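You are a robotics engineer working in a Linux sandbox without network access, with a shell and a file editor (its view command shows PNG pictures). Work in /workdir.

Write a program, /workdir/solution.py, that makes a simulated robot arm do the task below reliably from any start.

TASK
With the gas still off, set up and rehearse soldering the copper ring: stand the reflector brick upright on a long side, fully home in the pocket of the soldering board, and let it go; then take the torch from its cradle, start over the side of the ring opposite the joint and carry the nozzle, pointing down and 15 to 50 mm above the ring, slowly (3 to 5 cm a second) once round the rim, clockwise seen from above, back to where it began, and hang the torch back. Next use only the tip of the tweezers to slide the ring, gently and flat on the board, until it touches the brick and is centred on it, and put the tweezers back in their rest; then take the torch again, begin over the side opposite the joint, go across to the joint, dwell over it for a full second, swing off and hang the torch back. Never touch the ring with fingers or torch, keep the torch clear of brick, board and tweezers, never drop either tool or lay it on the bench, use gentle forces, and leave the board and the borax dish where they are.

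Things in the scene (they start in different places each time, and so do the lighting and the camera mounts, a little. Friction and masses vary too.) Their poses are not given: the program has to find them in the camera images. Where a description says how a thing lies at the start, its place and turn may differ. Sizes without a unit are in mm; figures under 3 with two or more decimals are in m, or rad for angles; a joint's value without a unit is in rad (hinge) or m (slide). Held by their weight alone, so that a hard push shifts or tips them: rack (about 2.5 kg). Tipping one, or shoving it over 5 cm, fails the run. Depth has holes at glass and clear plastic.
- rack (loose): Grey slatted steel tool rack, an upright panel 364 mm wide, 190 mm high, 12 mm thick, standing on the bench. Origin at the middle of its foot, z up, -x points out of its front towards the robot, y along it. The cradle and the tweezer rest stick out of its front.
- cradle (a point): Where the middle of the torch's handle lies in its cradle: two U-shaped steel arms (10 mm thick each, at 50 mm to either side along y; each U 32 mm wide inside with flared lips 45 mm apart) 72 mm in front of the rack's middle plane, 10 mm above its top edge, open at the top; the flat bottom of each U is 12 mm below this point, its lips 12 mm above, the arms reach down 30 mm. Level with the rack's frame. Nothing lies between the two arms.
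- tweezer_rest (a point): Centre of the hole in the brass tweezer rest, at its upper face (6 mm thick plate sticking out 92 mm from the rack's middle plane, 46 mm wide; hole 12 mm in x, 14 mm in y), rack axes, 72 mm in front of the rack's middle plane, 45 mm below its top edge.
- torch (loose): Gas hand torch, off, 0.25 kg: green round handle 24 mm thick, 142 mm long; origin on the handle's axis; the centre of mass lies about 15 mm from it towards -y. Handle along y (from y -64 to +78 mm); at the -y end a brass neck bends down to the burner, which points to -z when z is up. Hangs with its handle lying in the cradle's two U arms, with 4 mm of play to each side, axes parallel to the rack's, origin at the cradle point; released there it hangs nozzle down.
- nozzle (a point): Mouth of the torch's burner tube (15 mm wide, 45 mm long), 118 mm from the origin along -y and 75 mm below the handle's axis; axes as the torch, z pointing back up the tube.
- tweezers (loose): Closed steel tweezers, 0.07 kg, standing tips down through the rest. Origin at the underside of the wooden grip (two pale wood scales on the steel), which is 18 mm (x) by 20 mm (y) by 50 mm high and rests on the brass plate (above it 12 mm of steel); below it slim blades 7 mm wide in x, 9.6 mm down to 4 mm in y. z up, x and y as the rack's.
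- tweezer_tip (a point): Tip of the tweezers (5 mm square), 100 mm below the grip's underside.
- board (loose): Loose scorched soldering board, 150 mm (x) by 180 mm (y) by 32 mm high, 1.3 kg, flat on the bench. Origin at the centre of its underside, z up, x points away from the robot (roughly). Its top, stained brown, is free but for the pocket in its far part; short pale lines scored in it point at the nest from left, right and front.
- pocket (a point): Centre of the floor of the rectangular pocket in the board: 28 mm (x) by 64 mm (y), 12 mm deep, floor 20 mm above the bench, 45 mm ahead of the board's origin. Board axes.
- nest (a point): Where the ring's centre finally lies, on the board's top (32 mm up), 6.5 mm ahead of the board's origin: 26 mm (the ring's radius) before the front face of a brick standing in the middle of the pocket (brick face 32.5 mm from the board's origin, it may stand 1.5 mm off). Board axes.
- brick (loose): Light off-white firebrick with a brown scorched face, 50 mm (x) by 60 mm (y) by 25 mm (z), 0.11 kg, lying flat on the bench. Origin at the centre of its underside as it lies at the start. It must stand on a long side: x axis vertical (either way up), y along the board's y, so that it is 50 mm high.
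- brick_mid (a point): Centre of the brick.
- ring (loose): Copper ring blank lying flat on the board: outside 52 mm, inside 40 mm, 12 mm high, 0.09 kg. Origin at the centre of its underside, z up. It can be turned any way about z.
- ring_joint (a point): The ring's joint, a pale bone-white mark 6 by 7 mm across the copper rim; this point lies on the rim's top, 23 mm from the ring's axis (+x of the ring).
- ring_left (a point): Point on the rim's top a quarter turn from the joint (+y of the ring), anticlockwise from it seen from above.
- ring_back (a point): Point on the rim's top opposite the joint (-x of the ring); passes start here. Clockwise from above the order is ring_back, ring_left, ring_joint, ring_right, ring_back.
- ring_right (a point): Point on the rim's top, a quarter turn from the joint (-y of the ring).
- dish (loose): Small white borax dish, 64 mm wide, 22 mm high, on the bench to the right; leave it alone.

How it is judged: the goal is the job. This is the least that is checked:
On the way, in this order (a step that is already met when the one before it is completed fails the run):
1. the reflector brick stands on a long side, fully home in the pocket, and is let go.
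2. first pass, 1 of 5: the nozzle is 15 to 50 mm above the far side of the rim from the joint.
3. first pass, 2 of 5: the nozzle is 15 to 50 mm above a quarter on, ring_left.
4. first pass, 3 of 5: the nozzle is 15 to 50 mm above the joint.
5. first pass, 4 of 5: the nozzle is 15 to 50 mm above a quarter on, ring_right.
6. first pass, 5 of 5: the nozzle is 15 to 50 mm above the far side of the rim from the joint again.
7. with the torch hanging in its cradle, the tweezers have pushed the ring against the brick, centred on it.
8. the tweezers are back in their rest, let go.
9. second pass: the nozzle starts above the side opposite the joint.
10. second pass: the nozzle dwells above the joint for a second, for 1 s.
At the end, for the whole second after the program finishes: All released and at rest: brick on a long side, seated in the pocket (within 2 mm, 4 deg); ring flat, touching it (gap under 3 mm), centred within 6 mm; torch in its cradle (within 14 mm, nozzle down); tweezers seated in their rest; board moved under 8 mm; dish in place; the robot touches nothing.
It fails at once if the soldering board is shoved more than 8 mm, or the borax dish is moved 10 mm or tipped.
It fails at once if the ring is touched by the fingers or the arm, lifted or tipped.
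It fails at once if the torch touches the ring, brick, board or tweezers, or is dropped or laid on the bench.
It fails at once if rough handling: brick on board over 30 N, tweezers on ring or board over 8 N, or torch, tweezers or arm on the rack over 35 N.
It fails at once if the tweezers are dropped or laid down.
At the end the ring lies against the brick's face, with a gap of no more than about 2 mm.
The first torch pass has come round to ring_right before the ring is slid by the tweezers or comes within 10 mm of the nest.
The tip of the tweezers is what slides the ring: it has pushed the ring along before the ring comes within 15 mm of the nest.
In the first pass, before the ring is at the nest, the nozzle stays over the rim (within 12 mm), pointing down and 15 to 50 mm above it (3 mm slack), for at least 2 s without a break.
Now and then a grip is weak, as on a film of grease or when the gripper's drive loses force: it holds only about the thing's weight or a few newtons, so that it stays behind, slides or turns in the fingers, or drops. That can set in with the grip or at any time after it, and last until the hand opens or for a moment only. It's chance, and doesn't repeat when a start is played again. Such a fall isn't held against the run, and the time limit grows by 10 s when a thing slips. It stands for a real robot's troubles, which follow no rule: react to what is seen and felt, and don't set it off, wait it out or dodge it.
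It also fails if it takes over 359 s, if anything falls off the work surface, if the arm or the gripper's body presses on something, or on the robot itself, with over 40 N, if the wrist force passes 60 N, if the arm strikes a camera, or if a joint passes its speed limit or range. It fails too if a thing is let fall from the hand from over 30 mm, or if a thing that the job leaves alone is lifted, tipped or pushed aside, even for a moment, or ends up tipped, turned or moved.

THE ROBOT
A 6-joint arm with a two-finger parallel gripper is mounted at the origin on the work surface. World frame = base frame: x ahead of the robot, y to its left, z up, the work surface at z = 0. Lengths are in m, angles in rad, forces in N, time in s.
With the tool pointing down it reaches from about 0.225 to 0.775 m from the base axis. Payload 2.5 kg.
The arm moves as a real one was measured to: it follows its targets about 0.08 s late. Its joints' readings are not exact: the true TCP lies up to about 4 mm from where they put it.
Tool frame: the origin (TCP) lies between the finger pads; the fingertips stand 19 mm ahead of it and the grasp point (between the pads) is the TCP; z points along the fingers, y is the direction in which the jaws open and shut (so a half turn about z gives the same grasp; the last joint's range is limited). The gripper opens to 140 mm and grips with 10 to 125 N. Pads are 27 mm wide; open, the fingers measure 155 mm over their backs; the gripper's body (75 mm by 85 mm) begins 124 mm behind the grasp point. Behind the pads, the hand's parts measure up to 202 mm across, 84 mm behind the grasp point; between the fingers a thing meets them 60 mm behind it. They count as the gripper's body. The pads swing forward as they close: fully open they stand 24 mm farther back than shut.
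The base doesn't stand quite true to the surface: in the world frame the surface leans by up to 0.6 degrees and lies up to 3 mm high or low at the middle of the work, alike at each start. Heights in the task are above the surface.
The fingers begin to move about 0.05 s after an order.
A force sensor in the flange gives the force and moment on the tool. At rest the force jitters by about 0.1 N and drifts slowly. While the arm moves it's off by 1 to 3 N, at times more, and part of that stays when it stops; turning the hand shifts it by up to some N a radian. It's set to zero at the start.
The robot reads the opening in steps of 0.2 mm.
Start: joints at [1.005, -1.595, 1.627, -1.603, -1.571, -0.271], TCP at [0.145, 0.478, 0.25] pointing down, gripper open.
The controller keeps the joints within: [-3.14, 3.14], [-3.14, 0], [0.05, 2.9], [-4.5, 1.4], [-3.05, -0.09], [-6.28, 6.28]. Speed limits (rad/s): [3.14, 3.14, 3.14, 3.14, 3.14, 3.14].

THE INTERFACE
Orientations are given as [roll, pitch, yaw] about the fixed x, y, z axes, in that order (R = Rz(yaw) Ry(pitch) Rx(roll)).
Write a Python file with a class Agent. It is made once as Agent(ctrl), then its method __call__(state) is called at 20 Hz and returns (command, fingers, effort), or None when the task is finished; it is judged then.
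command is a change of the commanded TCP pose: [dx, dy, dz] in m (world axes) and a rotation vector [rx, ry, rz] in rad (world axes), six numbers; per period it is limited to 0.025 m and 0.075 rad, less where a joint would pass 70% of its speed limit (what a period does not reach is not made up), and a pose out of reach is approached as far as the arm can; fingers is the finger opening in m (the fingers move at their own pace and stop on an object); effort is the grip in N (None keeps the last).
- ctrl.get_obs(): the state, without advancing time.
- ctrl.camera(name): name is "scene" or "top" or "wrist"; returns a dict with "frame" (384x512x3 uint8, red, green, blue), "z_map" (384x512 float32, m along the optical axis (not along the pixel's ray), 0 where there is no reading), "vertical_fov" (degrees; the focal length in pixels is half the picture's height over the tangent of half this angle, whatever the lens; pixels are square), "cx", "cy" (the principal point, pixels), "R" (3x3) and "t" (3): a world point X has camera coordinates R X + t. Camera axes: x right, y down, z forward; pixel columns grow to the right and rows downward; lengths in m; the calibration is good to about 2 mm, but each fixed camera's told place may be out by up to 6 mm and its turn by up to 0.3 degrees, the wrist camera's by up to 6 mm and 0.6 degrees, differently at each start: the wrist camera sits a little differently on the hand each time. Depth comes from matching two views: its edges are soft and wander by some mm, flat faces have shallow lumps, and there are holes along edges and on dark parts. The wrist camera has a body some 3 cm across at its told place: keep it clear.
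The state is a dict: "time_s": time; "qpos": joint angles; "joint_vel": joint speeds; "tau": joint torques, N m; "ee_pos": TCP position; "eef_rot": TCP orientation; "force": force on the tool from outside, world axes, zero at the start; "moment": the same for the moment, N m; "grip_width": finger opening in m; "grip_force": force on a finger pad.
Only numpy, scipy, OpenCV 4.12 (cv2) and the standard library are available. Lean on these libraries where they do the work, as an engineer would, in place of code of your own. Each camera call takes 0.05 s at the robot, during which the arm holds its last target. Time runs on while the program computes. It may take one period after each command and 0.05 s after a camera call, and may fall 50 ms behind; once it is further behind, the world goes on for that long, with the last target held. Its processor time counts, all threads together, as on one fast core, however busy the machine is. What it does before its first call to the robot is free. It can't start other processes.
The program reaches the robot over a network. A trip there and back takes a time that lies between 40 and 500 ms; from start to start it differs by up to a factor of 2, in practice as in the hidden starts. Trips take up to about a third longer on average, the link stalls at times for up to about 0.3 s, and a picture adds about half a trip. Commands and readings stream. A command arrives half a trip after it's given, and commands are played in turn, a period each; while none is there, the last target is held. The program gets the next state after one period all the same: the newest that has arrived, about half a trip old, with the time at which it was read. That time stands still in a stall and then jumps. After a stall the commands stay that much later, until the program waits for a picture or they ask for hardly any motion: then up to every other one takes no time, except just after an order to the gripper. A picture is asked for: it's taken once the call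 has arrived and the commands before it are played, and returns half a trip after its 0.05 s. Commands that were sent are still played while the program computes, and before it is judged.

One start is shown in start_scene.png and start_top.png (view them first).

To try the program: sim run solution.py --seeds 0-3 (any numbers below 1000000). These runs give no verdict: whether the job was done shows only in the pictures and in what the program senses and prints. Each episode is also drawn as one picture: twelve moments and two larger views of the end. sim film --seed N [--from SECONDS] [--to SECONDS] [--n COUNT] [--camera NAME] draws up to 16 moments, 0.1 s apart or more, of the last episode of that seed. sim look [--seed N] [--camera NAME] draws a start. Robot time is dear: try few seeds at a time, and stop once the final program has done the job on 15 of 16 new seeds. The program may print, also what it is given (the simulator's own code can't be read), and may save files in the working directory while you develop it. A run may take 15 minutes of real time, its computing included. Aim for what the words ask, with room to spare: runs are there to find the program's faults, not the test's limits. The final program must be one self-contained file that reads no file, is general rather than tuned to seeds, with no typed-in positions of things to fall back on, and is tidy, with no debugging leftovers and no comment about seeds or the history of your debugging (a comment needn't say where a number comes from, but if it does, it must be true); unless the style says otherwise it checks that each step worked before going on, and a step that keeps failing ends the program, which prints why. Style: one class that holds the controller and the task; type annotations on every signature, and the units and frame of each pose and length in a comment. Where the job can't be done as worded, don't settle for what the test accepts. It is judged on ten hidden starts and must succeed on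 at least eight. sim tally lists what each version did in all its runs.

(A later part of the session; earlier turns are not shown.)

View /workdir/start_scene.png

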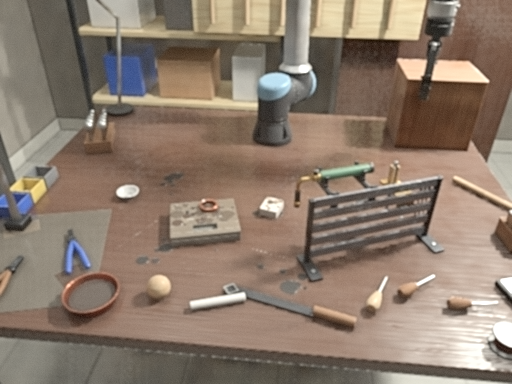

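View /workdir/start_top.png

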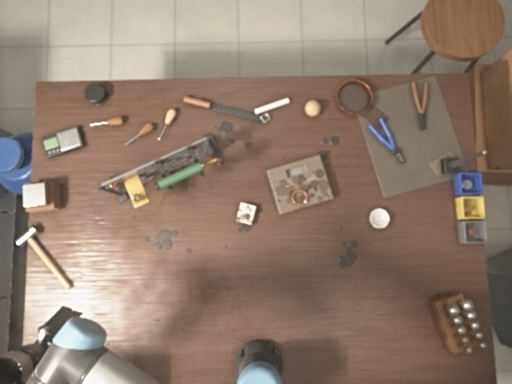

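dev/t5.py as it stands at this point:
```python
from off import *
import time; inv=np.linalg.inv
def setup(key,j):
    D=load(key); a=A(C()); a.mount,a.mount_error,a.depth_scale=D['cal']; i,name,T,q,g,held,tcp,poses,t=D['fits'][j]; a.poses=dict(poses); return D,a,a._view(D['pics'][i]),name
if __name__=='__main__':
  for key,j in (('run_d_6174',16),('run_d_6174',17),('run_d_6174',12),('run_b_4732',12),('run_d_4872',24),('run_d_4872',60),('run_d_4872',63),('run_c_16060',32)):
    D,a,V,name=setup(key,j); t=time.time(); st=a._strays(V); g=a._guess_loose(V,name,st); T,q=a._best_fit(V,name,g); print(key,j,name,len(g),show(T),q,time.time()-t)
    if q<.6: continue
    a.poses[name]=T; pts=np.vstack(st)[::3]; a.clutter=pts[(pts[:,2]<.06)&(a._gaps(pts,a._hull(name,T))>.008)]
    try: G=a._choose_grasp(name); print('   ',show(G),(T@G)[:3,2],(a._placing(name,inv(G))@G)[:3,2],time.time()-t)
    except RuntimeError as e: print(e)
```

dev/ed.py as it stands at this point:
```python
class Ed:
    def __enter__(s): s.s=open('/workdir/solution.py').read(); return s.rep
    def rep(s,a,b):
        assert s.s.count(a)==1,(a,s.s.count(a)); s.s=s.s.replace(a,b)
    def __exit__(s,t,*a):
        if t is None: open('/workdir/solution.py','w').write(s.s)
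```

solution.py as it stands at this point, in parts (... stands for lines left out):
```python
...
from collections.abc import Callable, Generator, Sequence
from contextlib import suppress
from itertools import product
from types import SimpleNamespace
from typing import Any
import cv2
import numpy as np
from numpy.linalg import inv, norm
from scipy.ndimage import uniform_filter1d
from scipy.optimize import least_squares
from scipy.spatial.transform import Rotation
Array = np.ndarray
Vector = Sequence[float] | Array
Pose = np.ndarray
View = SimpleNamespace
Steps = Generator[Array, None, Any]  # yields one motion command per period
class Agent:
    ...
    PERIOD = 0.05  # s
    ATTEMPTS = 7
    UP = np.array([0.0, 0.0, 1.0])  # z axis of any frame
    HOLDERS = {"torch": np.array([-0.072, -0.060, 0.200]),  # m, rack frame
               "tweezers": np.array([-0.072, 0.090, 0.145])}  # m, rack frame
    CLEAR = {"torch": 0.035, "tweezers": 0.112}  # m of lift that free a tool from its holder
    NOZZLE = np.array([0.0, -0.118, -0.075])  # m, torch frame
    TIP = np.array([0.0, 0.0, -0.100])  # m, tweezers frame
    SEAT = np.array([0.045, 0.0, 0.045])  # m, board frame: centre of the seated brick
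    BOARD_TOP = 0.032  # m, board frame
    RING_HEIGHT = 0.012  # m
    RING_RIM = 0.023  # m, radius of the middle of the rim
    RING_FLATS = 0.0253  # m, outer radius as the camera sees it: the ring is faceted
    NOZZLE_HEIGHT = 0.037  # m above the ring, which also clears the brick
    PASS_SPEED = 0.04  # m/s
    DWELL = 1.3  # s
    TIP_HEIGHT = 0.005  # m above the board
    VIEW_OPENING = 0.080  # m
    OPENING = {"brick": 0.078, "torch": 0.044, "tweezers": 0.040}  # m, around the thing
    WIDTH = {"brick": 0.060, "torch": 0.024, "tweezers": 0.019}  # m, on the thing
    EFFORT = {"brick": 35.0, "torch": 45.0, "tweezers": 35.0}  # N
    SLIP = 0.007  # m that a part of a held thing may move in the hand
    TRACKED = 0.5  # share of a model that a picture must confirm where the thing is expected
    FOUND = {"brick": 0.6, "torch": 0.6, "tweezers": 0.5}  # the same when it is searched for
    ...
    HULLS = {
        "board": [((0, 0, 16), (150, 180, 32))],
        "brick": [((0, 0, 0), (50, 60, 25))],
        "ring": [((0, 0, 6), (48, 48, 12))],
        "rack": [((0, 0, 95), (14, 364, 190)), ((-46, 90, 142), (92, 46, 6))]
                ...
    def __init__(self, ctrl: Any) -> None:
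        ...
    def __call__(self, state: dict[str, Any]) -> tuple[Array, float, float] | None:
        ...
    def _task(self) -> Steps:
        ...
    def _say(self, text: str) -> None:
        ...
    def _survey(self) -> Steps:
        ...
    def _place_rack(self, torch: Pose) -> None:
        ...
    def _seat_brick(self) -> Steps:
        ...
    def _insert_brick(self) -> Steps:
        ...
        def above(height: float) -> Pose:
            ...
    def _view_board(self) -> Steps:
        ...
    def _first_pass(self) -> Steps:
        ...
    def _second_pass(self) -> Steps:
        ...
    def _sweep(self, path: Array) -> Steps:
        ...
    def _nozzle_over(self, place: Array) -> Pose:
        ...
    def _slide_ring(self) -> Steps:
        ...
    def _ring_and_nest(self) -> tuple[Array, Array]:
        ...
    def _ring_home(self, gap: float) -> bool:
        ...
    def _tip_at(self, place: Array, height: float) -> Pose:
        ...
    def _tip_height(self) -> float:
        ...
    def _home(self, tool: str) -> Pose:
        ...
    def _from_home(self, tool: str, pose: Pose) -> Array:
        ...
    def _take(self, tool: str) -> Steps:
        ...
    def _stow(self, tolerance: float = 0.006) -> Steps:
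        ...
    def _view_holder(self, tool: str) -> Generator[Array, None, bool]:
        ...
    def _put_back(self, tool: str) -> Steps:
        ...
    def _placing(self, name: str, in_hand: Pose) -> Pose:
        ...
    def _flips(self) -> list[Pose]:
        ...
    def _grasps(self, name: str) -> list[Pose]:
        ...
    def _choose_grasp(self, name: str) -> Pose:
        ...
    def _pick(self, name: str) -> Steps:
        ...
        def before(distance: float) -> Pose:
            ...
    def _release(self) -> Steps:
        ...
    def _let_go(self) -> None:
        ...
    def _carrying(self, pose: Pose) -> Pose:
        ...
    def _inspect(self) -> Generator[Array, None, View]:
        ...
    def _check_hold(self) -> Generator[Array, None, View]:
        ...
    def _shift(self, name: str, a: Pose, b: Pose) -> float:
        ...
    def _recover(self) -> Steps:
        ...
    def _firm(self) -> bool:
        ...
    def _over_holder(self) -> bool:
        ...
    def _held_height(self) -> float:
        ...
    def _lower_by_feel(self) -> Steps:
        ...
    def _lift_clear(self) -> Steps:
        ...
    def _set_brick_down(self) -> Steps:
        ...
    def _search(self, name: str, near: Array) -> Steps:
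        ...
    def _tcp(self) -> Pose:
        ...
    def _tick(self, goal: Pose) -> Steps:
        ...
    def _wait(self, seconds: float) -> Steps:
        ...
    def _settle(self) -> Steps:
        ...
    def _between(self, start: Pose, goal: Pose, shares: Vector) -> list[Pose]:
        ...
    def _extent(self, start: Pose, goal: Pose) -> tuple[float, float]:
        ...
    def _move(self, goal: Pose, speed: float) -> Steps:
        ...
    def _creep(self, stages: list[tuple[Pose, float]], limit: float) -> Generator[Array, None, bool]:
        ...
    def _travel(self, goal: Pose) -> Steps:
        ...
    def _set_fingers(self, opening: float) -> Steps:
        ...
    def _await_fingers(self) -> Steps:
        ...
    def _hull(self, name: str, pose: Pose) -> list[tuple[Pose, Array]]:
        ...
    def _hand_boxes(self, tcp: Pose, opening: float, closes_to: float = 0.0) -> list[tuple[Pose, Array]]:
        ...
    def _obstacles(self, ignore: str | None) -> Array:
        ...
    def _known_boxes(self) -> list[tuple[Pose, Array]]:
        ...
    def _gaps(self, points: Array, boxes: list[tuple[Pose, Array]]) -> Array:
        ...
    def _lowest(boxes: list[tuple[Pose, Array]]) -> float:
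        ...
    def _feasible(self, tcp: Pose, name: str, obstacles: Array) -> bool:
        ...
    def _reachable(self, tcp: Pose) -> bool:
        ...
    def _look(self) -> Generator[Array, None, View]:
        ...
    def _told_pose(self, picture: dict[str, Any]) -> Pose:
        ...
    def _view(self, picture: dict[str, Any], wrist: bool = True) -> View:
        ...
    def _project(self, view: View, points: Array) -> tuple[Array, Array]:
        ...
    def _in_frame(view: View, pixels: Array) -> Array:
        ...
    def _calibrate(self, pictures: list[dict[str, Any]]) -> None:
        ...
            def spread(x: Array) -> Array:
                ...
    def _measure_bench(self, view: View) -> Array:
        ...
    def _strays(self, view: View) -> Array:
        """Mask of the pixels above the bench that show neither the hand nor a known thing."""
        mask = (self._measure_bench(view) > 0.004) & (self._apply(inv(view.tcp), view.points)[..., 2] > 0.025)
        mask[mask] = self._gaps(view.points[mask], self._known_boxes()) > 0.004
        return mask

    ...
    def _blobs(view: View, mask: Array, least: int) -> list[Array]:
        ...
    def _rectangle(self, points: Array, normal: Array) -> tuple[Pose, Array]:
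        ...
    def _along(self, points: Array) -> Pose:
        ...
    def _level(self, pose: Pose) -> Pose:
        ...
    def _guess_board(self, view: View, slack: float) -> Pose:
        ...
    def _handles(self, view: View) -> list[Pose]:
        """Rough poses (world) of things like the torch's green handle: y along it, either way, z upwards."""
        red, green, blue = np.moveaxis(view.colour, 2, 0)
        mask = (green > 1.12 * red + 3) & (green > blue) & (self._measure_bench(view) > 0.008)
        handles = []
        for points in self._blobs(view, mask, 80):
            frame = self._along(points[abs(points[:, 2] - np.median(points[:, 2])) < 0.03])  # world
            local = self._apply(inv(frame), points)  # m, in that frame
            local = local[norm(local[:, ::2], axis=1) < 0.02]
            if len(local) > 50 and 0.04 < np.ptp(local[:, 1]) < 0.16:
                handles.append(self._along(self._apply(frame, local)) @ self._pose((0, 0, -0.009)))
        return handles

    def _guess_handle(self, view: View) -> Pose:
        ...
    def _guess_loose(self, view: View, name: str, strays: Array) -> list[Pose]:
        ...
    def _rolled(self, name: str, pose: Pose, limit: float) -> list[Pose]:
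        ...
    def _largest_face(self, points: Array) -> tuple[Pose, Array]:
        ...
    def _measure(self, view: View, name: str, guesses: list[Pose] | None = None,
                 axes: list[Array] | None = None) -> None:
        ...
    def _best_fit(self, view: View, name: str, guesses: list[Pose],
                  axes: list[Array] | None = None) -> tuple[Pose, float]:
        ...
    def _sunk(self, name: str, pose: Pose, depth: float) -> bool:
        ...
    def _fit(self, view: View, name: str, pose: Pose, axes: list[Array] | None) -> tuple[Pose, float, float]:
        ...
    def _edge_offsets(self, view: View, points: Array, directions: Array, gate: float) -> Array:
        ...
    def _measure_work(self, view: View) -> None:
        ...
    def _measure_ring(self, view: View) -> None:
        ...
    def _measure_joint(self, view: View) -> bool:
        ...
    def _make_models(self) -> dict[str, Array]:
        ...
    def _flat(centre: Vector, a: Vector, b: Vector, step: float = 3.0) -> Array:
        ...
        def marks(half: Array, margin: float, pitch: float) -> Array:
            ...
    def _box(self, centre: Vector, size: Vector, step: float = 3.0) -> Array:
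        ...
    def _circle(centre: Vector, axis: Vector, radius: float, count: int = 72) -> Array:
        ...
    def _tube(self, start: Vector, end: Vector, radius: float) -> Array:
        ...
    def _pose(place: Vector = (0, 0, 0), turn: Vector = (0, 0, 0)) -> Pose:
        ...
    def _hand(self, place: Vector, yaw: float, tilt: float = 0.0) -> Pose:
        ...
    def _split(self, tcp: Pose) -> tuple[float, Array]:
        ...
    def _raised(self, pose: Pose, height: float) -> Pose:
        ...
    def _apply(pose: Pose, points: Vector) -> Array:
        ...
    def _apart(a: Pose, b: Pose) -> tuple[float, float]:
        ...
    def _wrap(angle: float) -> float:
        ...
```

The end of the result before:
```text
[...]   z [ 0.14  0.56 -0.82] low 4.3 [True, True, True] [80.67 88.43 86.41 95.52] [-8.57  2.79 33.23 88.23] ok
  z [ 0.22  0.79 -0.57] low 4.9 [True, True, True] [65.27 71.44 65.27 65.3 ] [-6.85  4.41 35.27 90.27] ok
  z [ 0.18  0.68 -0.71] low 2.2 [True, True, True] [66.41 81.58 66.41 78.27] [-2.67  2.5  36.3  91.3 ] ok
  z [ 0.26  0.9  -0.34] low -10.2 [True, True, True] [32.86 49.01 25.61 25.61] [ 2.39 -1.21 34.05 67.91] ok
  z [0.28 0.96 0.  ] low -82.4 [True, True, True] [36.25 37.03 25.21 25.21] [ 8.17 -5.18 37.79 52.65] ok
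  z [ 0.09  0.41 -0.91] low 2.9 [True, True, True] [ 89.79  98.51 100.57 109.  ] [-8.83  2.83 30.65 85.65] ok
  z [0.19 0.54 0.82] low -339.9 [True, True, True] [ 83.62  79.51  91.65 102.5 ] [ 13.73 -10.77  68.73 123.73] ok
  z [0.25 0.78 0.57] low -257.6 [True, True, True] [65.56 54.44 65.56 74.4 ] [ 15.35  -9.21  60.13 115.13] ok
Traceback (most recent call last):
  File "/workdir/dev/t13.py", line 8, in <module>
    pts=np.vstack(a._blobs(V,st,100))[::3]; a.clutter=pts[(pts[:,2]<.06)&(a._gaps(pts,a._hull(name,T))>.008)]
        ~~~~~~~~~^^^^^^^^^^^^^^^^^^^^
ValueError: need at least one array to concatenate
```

```bash
cd /workdir; mkdir -p data/tops; cat > dev/snap.py <<'E'
import pickle
class Agent:
    def __init__(s,ctrl):
        p=ctrl.camera('top'); pickle.dump(p,open('/workdir/data/tops/%d.pkl'%(abs(p['t'][0])*1e7),'wb'))
    def __call__(s,st): return None
E
time sim run dev/snap.py --seeds 200-231 | tail -3; ls data/tops | wc -l
```

```text
seed 231: ran (1.87 s)
  peaks (forces smoothed over 0.04 s; joint_speed as a share of its limit): {'wrist_N': 0.04, 'joint_speed': 0.0}
32 run
32

real	0m41.895s
user	0m0.038s
sys	0m0.011s
```

```bash
cd /workdir/dev; cat > lay.py <<'E'
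from t5 import *
import glob,pickle
L=[]
for f in sorted(glob.glob('../data/tops/*.pkl')):
    a=A(C()); top=a._view(pickle.load(open(f,'rb')),False)
    a.poses['board']=a._guess_board(top,.009); a._place_rack(a._level(a._guess_handle(top)))
    h=a._measure_bench(top); m=(h>.016)&(h<.034); m[m]=a._gaps(top.points[m],a._known_boxes())>.01; c=[]
    for p in a._blobs(top,m,60):
        T,s=a._rectangle(p,a.UP)
        if abs(s-(.05,.06)).max()<.015 and .3<T[0,3]<.55 and -.1<T[1,3]<.25: c.append((T,s))
    if len(c)!=1: print(f,len(c)); continue
    T,s=c[0]; T=a._pose((T[0,3],T[1,3],a.bench@(*T[:2,3],1)+.0125),(0,0,np.arctan2(T[1,0],T[0,0]))); a.poses['brick']=T
    L.append((a.poses,a.bench)); print(show(T)[[0,1,5]],s*1000,'board',show(a.poses['board'])[[0,1,5]],'rack',show(a.poses['rack'])[[0,1,2,5]],'in rack',show(inv(a.poses['rack'])@T)[[0,1,5]])
pickle.dump(L,open('../data/layouts.pkl','wb'))
E
python lay.py
```

```text
[487.91  27.52 -72.04] [50.06 61.4 ] board [ 479.61 -199.67  -21.62] rack [651.16 253.82  -4.79  20.53] in rack [-232.24 -154.69  -92.57]
[453.32 117.85  84.11] [46.58 56.8 ] board [531.16 -97.63 -10.6 ] rack [565.9  300.91  -3.27  22.1 ] in rack [-173.17 -127.26   62.01]
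[506.2   66.93 -89.66] [51.66 58.12] board [ 536.83 -150.33   -7.41] rack [620.3  334.8    4.45  17.15] in rack [-188.02 -222.32 -106.81]
[412.72 102.86 -85.83] [49.08 54.6 ] board [ 560.14 -108.64   23.15] rack [640.34 283.33  -1.29  21.76] in rack [-278.3   -83.25 -107.59]
[403.59 111.74 -55.63] [46.67 57.91] board [ 511.11 -151.51   -1.19] rack [600.14 262.13   2.77  22.76] in rack [-239.42  -62.65  -78.39]
[472.29  55.84  89.15] [45.06 57.91] board [ 583.86 -183.82   15.53] rack [639.84 275.02  -0.67  18.93] in rack [-229.6  -152.96   70.22]
[452.86  71.07  57.36] [46.91 60.57] board [ 537.69 -196.33    6.87] rack [599.91 351.29   0.43  19.6 ] in rack [-232.52 -214.66   37.76]
Traceback (most recent call last):
  File "/workdir/dev/lay.py", line 6, in <module>
    a.poses['board']=a._guess_board(top,.009); a._place_rack(a._level(a._guess_handle(top)))
                                                                      ~~~~~~~~~~~~~~~^^^^^
  File "/workdir/solution.py", line 993, in _guess_handle
    raise RuntimeError("the torch is not seen")
RuntimeError: the torch is not seen
```

```bash
cd /workdir/dev; cat > t14.py <<'E'
from t5 import *
import glob,pickle
ims=[]
for f in sorted(glob.glob('../data/tops/*.pkl')):
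    a=A(C()); p=pickle.load(open(f,'rb')); top=a._view(p,False)
    r,g,b=np.moveaxis(top.colour,2,0); mask=(g>1.12*r+3)&(g>b)&(a._measure_bench(top)>.008)
    B=a._blobs(top,mask,20); H=a._handles(top)
    try: bo=a._guess_board(top,.009); bs='ok'
    except RuntimeError: bs='NOBOARD'
    print(f[-12:],bs,[len(x) for x in B],[show(h)[[0,1,2,5]].round() for h in H])
    if not H or len(B[0])<200:
        im=np.ascontiguousarray(p['frame'][...,::-1]); m=im.copy(); m[mask]=(255,0,255); z=cv2.applyColorMap(np.clip(np.nan_to_num(top.points[...,2],nan=-1)*1000+20,0,255).astype(np.uint8),cv2.COLORMAP_JET)
        ims.append(np.hstack([cv2.resize(i[120:260,60:260],None,fx=2.5,fy=2.5) for i in (im,m,z)]))
cv2.imwrite('/workdir/pics/a.png',np.vstack(ims[:4]))
E
python t14.py
```

View /workdir/pics/a.png

```text
s/103882.pkl ok [287] [array([605., 172., 195.,  21.])]
s/122221.pkl ok [280] [array([522., 218., 197.,  22.])]
s/133460.pkl ok [220] [array([569., 256., 204.,  17.])]
s/141137.pkl ok [306] [array([596., 201., 199.,  22.])]
s/142837.pkl ok [279] [array([557., 179., 203.,  23.])]
s/146660.pkl ok [284] [array([591., 195., 199.,  19.])]
s/146741.pkl ok [182] [array([552., 271., 200.,  20.])]
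s/161602.pkl ok [] []
s/162005.pkl ok [181] [array([544., 226., 205.,  20.])]
s/162170.pkl ok [146] [array([576., 183., 198.,  16.])]
s/165842.pkl ok [218] [array([574., 203., 196.,  25.])]
s/167730.pkl ok [257] [array([571., 267., 195.,  17.])]
s/174713.pkl ok [293] [array([572., 159., 202.,  22.])]
s/174854.pkl ok [261] [array([594., 234., 203.,  25.])]
s/196944.pkl ok [235] [array([581., 136., 198.,  23.])]
s/217313.pkl ok [230] [array([591., 246., 198.,  18.])]
s/226624.pkl ok [263] [array([544., 183., 198.,  25.])]
s/242919.pkl ok [292] [array([585., 156., 198.,  16.])]
s/259217.pkl ok [233] [array([578., 158., 196.,  12.])]
s/261521.pkl ok [198] [array([530., 166., 201.,  25.])]
ps/26780.pkl ok [284] [array([574., 230., 193.,  24.])]
s/309856.pkl ok [195] [array([520., 184., 203.,  20.])]
s/325004.pkl ok [198] [array([580., 259., 201.,  21.])]
ps/35060.pkl ok [247] [array([547., 196., 199.,  20.])]
s/383387.pkl ok [286] [array([585., 184., 196.,  21.])]
s/406171.pkl ok [240] [array([513., 276., 204.,  18.])]
ps/50655.pkl ok [123] [array([508., 216., 203.,  18.])]
ps/61546.pkl ok [255] [array([594., 212., 202.,  16.])]
ps/80876.pkl ok [174] [array([620., 147., 201.,  27.])]
ps/91404.pkl ok [279] [array([539., 221., 198.,  21.])]
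ps/93135.pkl ok [293] [array([543., 173., 202.,  20.])]
ps/96696.pkl ok [234] [array([503., 224., 196.,  26.])]
```

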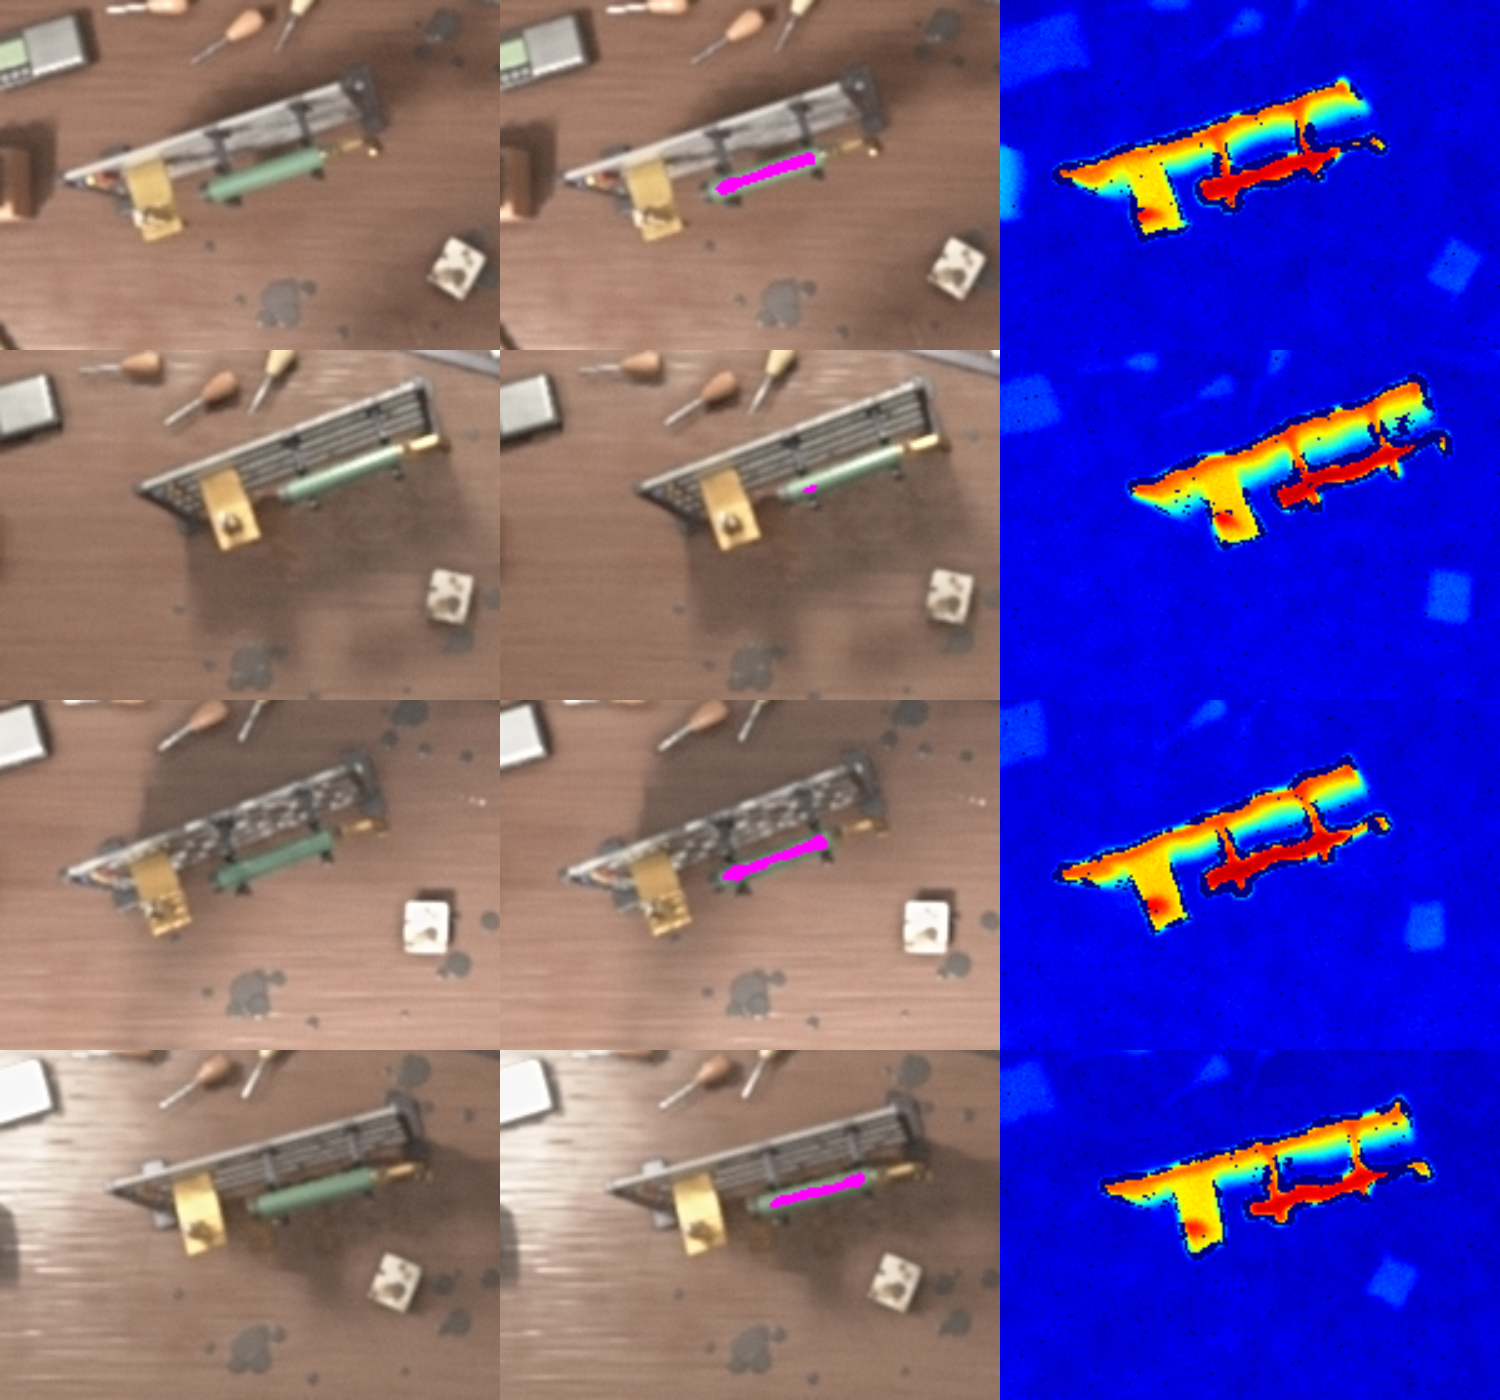

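```bash
cd /workdir/dev; cat > t15.py <<'E'
from t5 import *
import glob,pickle
for f in sorted(glob.glob('../data/tops/*.pkl')):
    a=A(C()); p=pickle.load(open(f,'rb')); top=a._view(p,False); h=a._measure_bench(top)
    lab=cv2.cvtColor(top.colour/255,cv2.COLOR_RGB2Lab); out=[]
    for th in (-1,-3,-5,-8):
        out.append([(len(x),int(np.median(x[:,2])*1000)) for x in a._blobs(top,(lab[...,1]<th)&(h>.008),15)])
    print(f[-12:],*out)
E
python t15.py
```

```text
s/103882.pkl [(1370, 599), (347, 204), (180, 22), (130, 142), (37, 14), (32, 17), (19, 19), (17, 18)] [(1066, 598), (338, 204), (148, 24), (68, 141)] [(467, 602), (322, 205), (124, 25), (16, 596)] [(307, 205), (50, 28)]
s/122221.pkl [(1179, 602), (398, 204), (126, 144), (78, 24)] [(739, 604), (378, 205), (98, 144)] [(352, 205), (298, 608), (61, 144)] [(311, 206)]
s/133460.pkl [(1392, 607), (367, 211), (161, 27), (26, 24)] [(1240, 607), (349, 211), (37, 33)] [(700, 611), (329, 212)] [(298, 212)]
s/141137.pkl [(1250, 603), (432, 203), (192, 147), (147, 24), (23, 141)] [(777, 604), (402, 204), (161, 147), (78, 27), (19, 138)] [(374, 205), (364, 608), (130, 147)] [(338, 207)]
s/142837.pkl [(1109, 609), (331, 212), (190, 151), (141, 33), (142, 23), (29, 43)] [(718, 610), (322, 212), (173, 151), (107, 36)] [(314, 213), (300, 613), (142, 151), (67, 37)] [(296, 213)]
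s/146660.pkl [(1262, 604), (366, 208), (268, 17), (166, 146), (145, 26), (16, 42)] [(961, 605), (347, 208), (224, 19), (137, 146)] [(478, 610), (330, 209), (171, 23), (94, 146)] [(309, 209), (102, 25)]
s/146741.pkl [(1273, 604), (345, 207), (138, 23)] [(1014, 606), (325, 207)] [(576, 609), (309, 208)] [(278, 208)]
s/161602.pkl [(1368, 605), (330, 209), (200, 22), (16, 49)] [(1254, 606), (307, 210), (148, 24)] [(1079, 607), (254, 211), (60, 29)] [(330, 612), (162, 212)]
s/162005.pkl [(1386, 606), (346, 211), (207, 24), (175, 26), (18, 45)] [(1159, 606), (316, 212), (120, 28)] [(638, 608), (291, 213), (62, 32)] [(229, 214)]
s/162170.pkl [(1320, 601), (349, 204), (155, 144), (66, 26)] [(1142, 602), (327, 204), (124, 144)] [(691, 606), (299, 205), (94, 144)] [(241, 206)]
s/165842.pkl [(1255, 600), (351, 205), (135, 26)] [(880, 602), (328, 205), (92, 28)] [(473, 605), (312, 206)] [(272, 207), (51, 608)]
s/167730.pkl [(1313, 600), (377, 202), (156, 16), (51, 141), (20, 30)] [(985, 602), (356, 203)] [(447, 604), (347, 203)] [(306, 204)]
s/174713.pkl [(1292, 605), (384, 210), (166, 26), (153, 28), (107, 151)] [(975, 605), (364, 211), (129, 31), (32, 148)] [(450, 610), (348, 211), (86, 32)] [(318, 212)]
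s/174854.pkl [(1250, 608), (370, 210), (150, 150), (15, 150)] [(1023, 609), (355, 211), (116, 150)] [(660, 610), (338, 211), (89, 150)] [(311, 212), (38, 613)]
s/196944.pkl [(1369, 600), (373, 205), (190, 22), (61, 143), (44, 19)] [(1237, 601), (354, 205), (135, 23), (24, 143)] [(776, 605), (331, 206), (81, 26)] [(302, 207), (98, 610)]
s/217313.pkl [(1154, 602), (380, 204), (158, 143)] [(890, 604), (360, 204), (105, 143)] [(600, 605), (342, 205), (34, 145)] [(291, 206), (25, 607)]
s/226624.pkl [(1316, 602), (374, 205), (251, 18), (172, 145), (18, 134)] [(968, 604), (362, 206), (219, 19), (118, 145)] [(565, 605), (346, 206), (165, 20), (52, 145)] [(317, 206), (38, 606), (32, 24)]
s/242919.pkl [(1162, 603), (371, 205), (33, 22), (25, 23), (22, 130)] [(715, 606), (359, 206)] [(373, 609), (344, 206)] [(316, 208)]
s/259217.pkl [(1361, 600), (372, 203), (31, 24), (18, 26)] [(1266, 600), (342, 205)] [(1097, 600), (327, 205)] [(294, 206), (31, 602)]
s/261521.pkl [(1123, 604), (365, 207), (164, 605), (103, 148), (63, 27), (50, 23)] [(670, 606), (349, 207), (101, 610), (83, 148)] [(389, 609), (333, 208), (45, 148)] [(286, 209)]
ps/26780.pkl [(1252, 599), (393, 200), (235, 142), (149, 25), (32, 137)] [(805, 600), (378, 201), (206, 142), (103, 28), (24, 134)] [(361, 201), (355, 603), (158, 142), (36, 30)] [(336, 202)]
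s/309856.pkl [(1356, 606), (382, 211), (127, 26), (77, 151)] [(1241, 607), (359, 212), (73, 28), (37, 152)] [(997, 608), (341, 212)] [(294, 213), (92, 614)]
s/325004.pkl [(1325, 606), (395, 208), (158, 146), (145, 21), (18, 148)] [(1178, 606), (363, 208), (132, 146), (86, 22)] [(773, 610), (338, 209), (65, 146)] [(299, 209), (65, 614)]
ps/35060.pkl [(1201, 605), (345, 207), (26, 606)] [(1084, 605), (325, 208)] [(574, 609), (308, 208)] [(281, 208), (28, 613)]
s/383387.pkl [(1382, 601), (329, 205), (250, 21), (147, 142), (136, 19), (35, 39)] [(1148, 602), (326, 205), (206, 23), (80, 142)] [(511, 606), (315, 205), (131, 28)] [(294, 206), (35, 30), (35, 610)]
s/406171.pkl [(1272, 607), (387, 212), (151, 152), (16, 149)] [(955, 608), (361, 212), (120, 151)] [(437, 613), (335, 213), (91, 152)] [(288, 213)]
ps/50655.pkl [(1355, 603), (355, 209), (217, 23)] [(998, 606), (335, 209), (144, 27)] [(641, 609), (299, 210), (20, 29), (15, 32)] [(219, 210), (56, 610)]
ps/61546.pkl [(1310, 608), (369, 209), (227, 147), (146, 29)] [(1176, 608), (350, 209), (121, 30), (77, 147), (26, 148)] [(674, 610), (336, 210), (72, 33), (17, 147)] [(300, 210), (14, 614)]
ps/80876.pkl [(1263, 605), (335, 208), (63, 24)] [(1137, 606), (314, 208)] [(796, 608), (297, 208)] [(261, 209), (86, 611)]
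ps/91404.pkl [(1222, 603), (371, 206), (252, 145), (147, 21), (38, 143), (23, 10)] [(893, 605), (365, 206), (232, 145), (96, 23), (36, 142)] [(433, 606), (350, 206), (194, 145), (22, 140), (18, 27)] [(323, 207)]
ps/93135.pkl [(1216, 606), (373, 210), (214, 19), (155, 150)] [(1013, 608), (351, 210), (140, 24), (127, 150)] [(567, 610), (335, 211), (96, 150), (70, 29)] [(304, 211), (41, 614)]
ps/96696.pkl [(1222, 600), (341, 204), (120, 16), (108, 24), (33, 138)] [(741, 602), (322, 204), (56, 27)] [(304, 205), (277, 607)] [(274, 205)]
```

```bash
cd /workdir/dev; cat > t15.py <<'E'
from t5 import *
import glob,pickle,os
def H(a,view,k,c):
    red,green,blue=np.moveaxis(view.colour,2,0); h=a._measure_bench(view)
    mask=(green>k*red+c)&(green>blue)&(h>.008)&(h<.26); out=[]
    for points in a._blobs(view,mask,80):
        frame=a._along(points[abs(points[:,2]-np.median(points[:,2]))<.03]); local=a._apply(inv(frame),points); local=local[np.linalg.norm(local[:,::2],axis=1)<.02]
        if len(local)>50 and .04<np.ptp(local[:,1])<.16: out.append((a._along(a._apply(frame,local))@a._pose((0,0,-.009)),len(local),np.ptp(local[:,1])))
    return out
for k,c in ((1.12,3),(1.06,2),(1.03,2),(1.0,2)):
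    R=[];W=[]
    for f in sorted(glob.glob('../data/tops/*.pkl')):
        a=A(C()); top=a._view(pickle.load(open(f,'rb')),False); o=H(a,top,k,c)
        R.append((len(o),*(max(o,key=lambda x:x[0][2,3])[1:] if o else (0,0))))
    for f in sorted(glob.glob('../data/run_[b-j]*.pkl')):
        D=pickle.load(open(f,'rb')); a=A(C()); a.mount,a.mount_error,a.depth_scale=D['cal']
        for (i,name,T,q,g,held,tcp,poses,t) in D['fits']:
            if name=='torch' and not held and q>.7 and (t<20 or len(g)>40):
                o=H(a,a._view(D['pics'][i]),k,c)
                W.append((len(o),*(a._apply(inv(T),o[0][0][:3,3])*1000))) if o else W.append((0,0,0,0))
    print(k,c); print(np.percentile(R,[0,5,50,95,100],axis=0).T); print(len(W),np.percentile(W,[0,5,50,95,100],axis=0).T)
E
python t15.py
```

```text
1.12 3
[[  0.     1.     1.     1.     1.  ]
 [  0.   133.75 226.   267.   268.  ]
 [  0.     0.11   0.12   0.12   0.13]]
28 [[ 1.    1.    1.    1.    1.  ]
 [-0.73 -0.37  0.49  0.96  1.13]
 [-5.72 -4.7   3.3   4.06  4.14]
 [-1.71 -1.24  0.83  1.04  3.45]]
1.06 2
[[  1.     1.     1.     1.     1.  ]
 [148.   246.65 280.   296.   299.  ]
 [  0.12   0.12   0.13   0.13   0.13]]
28 [[ 1.    1.    1.    1.    1.  ]
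 [-0.1  -0.04  0.3   0.47  0.5 ]
 [-4.69 -2.28  3.38  4.55  4.58]
 [-1.45 -0.74  0.59  0.71  1.42]]
1.03 2
[[  1.     1.     1.     1.     1.  ]
 [201.   257.2  286.   303.45 310.  ]
 [  0.13   0.13   0.13   0.13   0.14]]
28 [[ 1.    1.    1.    1.    1.  ]
 [-0.35 -0.15  0.29  0.58  0.63]
 [-4.15 -1.51  3.92  4.74  4.79]
 [-1.43 -0.63  0.5   0.63  1.18]]
1.0 2
[[  1.     1.     1.     1.     1.  ]
 [249.   264.7  295.5  313.35 317.  ]
 [  0.13   0.13   0.13   0.14   0.14]]
28 [[ 1.    1.    1.    4.    4.  ]
 [-0.51 -0.3   0.25  0.7   0.77]
 [-3.51 -1.14  4.16  5.19  5.25]
 [-1.37 -0.58  0.44  0.52  0.9 ]]
```

```bash
cd /workdir/dev; python - <<'E'
from ed import Ed
with Ed() as rep:
    rep('''        mask = (green > 1.12 * red + 3) & (green > blue) & (self._measure_bench(view) > 0.008)
''','''        height = self._measure_bench(view)  # m above the bench
        mask = (green > 1.03 * red + 2) & (green > blue) & (height > 0.008) & (height < 0.26)
''')
    rep('''        mask = (self._measure_bench(view) > 0.004) & (self._apply(inv(view.tcp), view.points)[..., 2] > 0.025)
''','''        hand = (self._apply(inv(view.tcp), view.points)[..., 2] < 0.025).astype(np.uint8)
        hand = cv2.dilate(hand, np.ones((17, 17))) > 0  # with its fringe of false depths
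        mask = (self._measure_bench(view) > 0.004) & ~hand
''')
E
python lay.py; cat > t16.py <<'E'
from t5 import *
import glob,os
for f in sorted(glob.glob('../data/run_[b-j]*.pkl')):
    key=os.path.basename(f)[:-4]; D=load(key)
    for j,F in enumerate(D['fits']):
        if F[1]=='brick' and 'brick' not in F[7] and F[3]>.7 and F[8]<22:
            D,a,V,name=setup(key,j); st=a._strays(V); T=F[2]
            pts=np.vstack(a._blobs(V,st,100)); c=pts[(pts[:,2]<.06)&(a._gaps(pts,a._hull(name,T))>.008)]
            print(key,j,len(c),np.linalg.norm(c-T[:3,3],axis=1).min().round(3) if len(c) else '', end=' | ')
E
python t16.py
```

```text
[487.91  27.52 -72.04] [50.06 61.4 ] board [ 479.61 -199.67  -21.62] rack [651.23 253.44  -5.13  20.72] in rack [-232.69 -153.53  -92.76]
[453.32 117.85  84.11] [46.58 56.8 ] board [531.16 -97.63 -10.6 ] rack [566.77 300.24  -4.12  21.51] in rack [-172.42 -128.1    62.6 ]
[506.2   66.93 -89.66] [51.66 58.12] board [ 536.83 -150.33   -7.41] rack [619.08 338.55   2.08  17.77] in rack [-190.41 -224.21 -107.44]
[412.72 102.86 -85.83] [49.08 54.6 ] board [ 560.14 -108.64   23.15] rack [640.21 283.75  -1.82  21.88] in rack [-278.52  -83.06 -107.72]
[403.59 111.74 -55.63] [46.67 57.91] board [ 511.11 -151.51   -1.19] rack [600.08 261.46   2.49  23.31] in rack [-239.69  -59.75  -78.94]
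[472.29  55.84  89.15] [45.06 57.91] board [ 583.86 -183.82   15.53] rack [639.18 275.17  -1.17  19.2 ] in rack [-229.75 -152.24   69.95]
[452.86  71.07  57.36] [46.91 60.57] board [ 537.69 -196.33    6.87] rack [600.98 353.43  -1.89  18.31] in rack [-229.31 -221.54   39.05]
[484.12  48.91  89.59] [51.97 61.63] board [ 529.51 -132.09    4.78] rack [650.75 250.91   1.49  20.91] in rack [-227.75 -129.23   68.68]
[477.4   75.   -84.93] [48.71 57.26] board [ 491.08 -194.86   -6.16] rack [591.65 309.62   2.6   19.75] in rack [-186.82 -182.2  -104.69]
[484.29 119.29  66.9 ] [50.42 50.49] board [ 550.8  -215.07  -23.07] rack [626.61 264.94  -4.68  16.54] in rack [-177.89  -99.11   50.36]
[442.35  92.4   89.68] [52.5  61.72] board [ 567.33 -191.6    -3.64] rack [615.49 287.45  -3.66  25.32] in rack [-239.93 -102.27   64.36]
[501.02  99.12 -71.28] [51.69 55.85] board [ 464.43 -175.7    -9.19] rack [622.95 349.7   -6.36  16.31] in rack [-187.39 -206.26  -87.59]
[485.58 101.96 -89.04] [45.69 61.43] board [ 465.87 -237.3   -15.47] rack [615.25 242.93   1.59  22.66] in rack [-173.98  -80.13 -111.7 ]
[449.53  38.73  77.26] [47.38 58.43] board [ 527.03 -184.75    2.53] rack [632.46 322.36   1.83  24.84] in rack [-285.14 -180.56   52.42]
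[459.72  99.49  77.26] [46.49 62.21] board [ 569.02 -121.62   17.04] rack [623.11 221.85  -3.42  23.54] in rack [-198.66  -46.94   53.72]
[443.83  53.67  81.58] [51.99 56.42] board [ 497.49 -167.21    7.97] rack [641.42 327.39  -4.1   16.76] in rack [-268.14 -205.09   64.81]
[489.49  53.24 -77.65] [47.61 57.97] board [ 492.6  -103.72   -5.56] rack [584.17 268.41  -3.63  25.26] in rack [-177.44 -154.2  -102.91]
[455.43  98.17  79.25] [48.33 55.51] board [ 577.04 -190.23    5.36] rack [637.26 233.42  -2.06  16.23] in rack [-212.37  -79.05   63.02]
[413.62 102.67  89.55] [48.23 53.94] board [ 528.43 -184.58    3.9 ] rack [634.45 230.78  -4.8   14.01] in rack [-245.28  -70.85   75.54]
[452.28  72.24 -80.89] [48.56 58.76] board [ 485.7  -230.41   10.2 ] rack [569.15 252.84  -1.75  24.92] in rack [-182.09 -114.53 -105.81]
[502.88  82.34  77.29] [48.12 60.69] board [ 456.64 -227.16    0.68] rack [615.37 315.74  -7.18  23.64] in rack [-196.64 -168.72   53.66]
[468.51  93.51  83.49] [44.01 61.73] board [ 542.66 -175.02   -4.8 ] rack [571.27 274.86   2.13  15.96] in rack [-148.67 -146.1    67.53]
[438.73 145.64 -66.48] [44.82 55.54] board [ 457.39 -182.47   16.38] rack [626.31 346.58  -0.62  20.33] in rack [-245.69 -123.27  -86.81]
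[489.77  50.96 -88.99] [52.56 55.91] board [ 513.93 -212.26    0.18] rack [593.5  277.31  -1.01  20.53] in rack [-176.54 -175.59 -109.52]
[447.12 130.21 -75.35] [54.82 60.42] board [ 526.61 -131.98   16.83] rack [630.1  266.68  -4.69  20.95] in rack [-219.68  -62.02  -96.3 ]
[454.45  76.63  89.22] [48.48 61.46] board [ 484.23 -110.21  -19.71] rack [562.6  355.38   2.99  17.33] in rack [-186.28 -233.87   71.89]
[454.7   18.9  -79.25] [49.4  58.32] board [ 467.32 -173.64  -12.13] rack [552.85 304.83   0.41  19.58] in rack [-188.3  -236.51  -98.83]
[445.85  86.67 -69.77] [45.41 60.97] board [ 511.22 -169.11   -9.04] rack [646.17 293.72   0.11  15.71] in rack [-248.9  -145.07  -85.48]
[469.5  115.65  72.05] [51.84 59.89] board [ 572.53 -113.91   18.13] rack [658.35 238.35  -1.36  25.17] in rack [-223.1   -30.74   46.89]
[450.31  33.19 -84.49] [42.9  54.88] board [ 497.49 -168.57   -6.2 ] rack [584.44 302.34  -2.72  21.64] in rack [-223.94 -200.7  -106.13]
[483.73  62.07  76.73] [44.72 55.75] board [ 534.02 -177.01  -21.29] rack [590.26 253.83   1.39  19.5 ] in rack [-164.42 -145.21   57.23]
[494.3   49.89  83.48] [53.94 58.17] board [ 526.76 -165.35    2.85] rack [542.49 308.8   -5.27  25.55] in rack [-155.13 -212.81   57.93]
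run_b_150 12 225 0.286 | run_b_19534 12 206 0.281 | run_b_4732 12 2 0.044 | run_b_4732 13 0  | run_b_4872 12 115 0.034 | run_c_16060 12 170 0.354 | run_c_6174 12 414 0.323 | run_d_19534 12 283 0.281 | run_d_4872 12 111 0.034 | run_d_6174 12 401 0.329 | run_e_16060 12 251 0.35 | run_e_19534 12 240 0.281 | run_e_4872 12 9 0.034 | run_e_6174 12 366 0.342 | run_f_150 12 245 0.282 | run_f_19534 12 238 0.281 | run_f_4732 12 110 0.045 | run_f_6174 12 256 0.38 | run_g_19534 12 152 0.286 | run_g_6174 12 524 0.321 | run_h_7791 12 229 0.264 | run_i_13264 12 409 0.126 | run_j_24720 12 0  | run_j_9722 12 347 0.438 |
```

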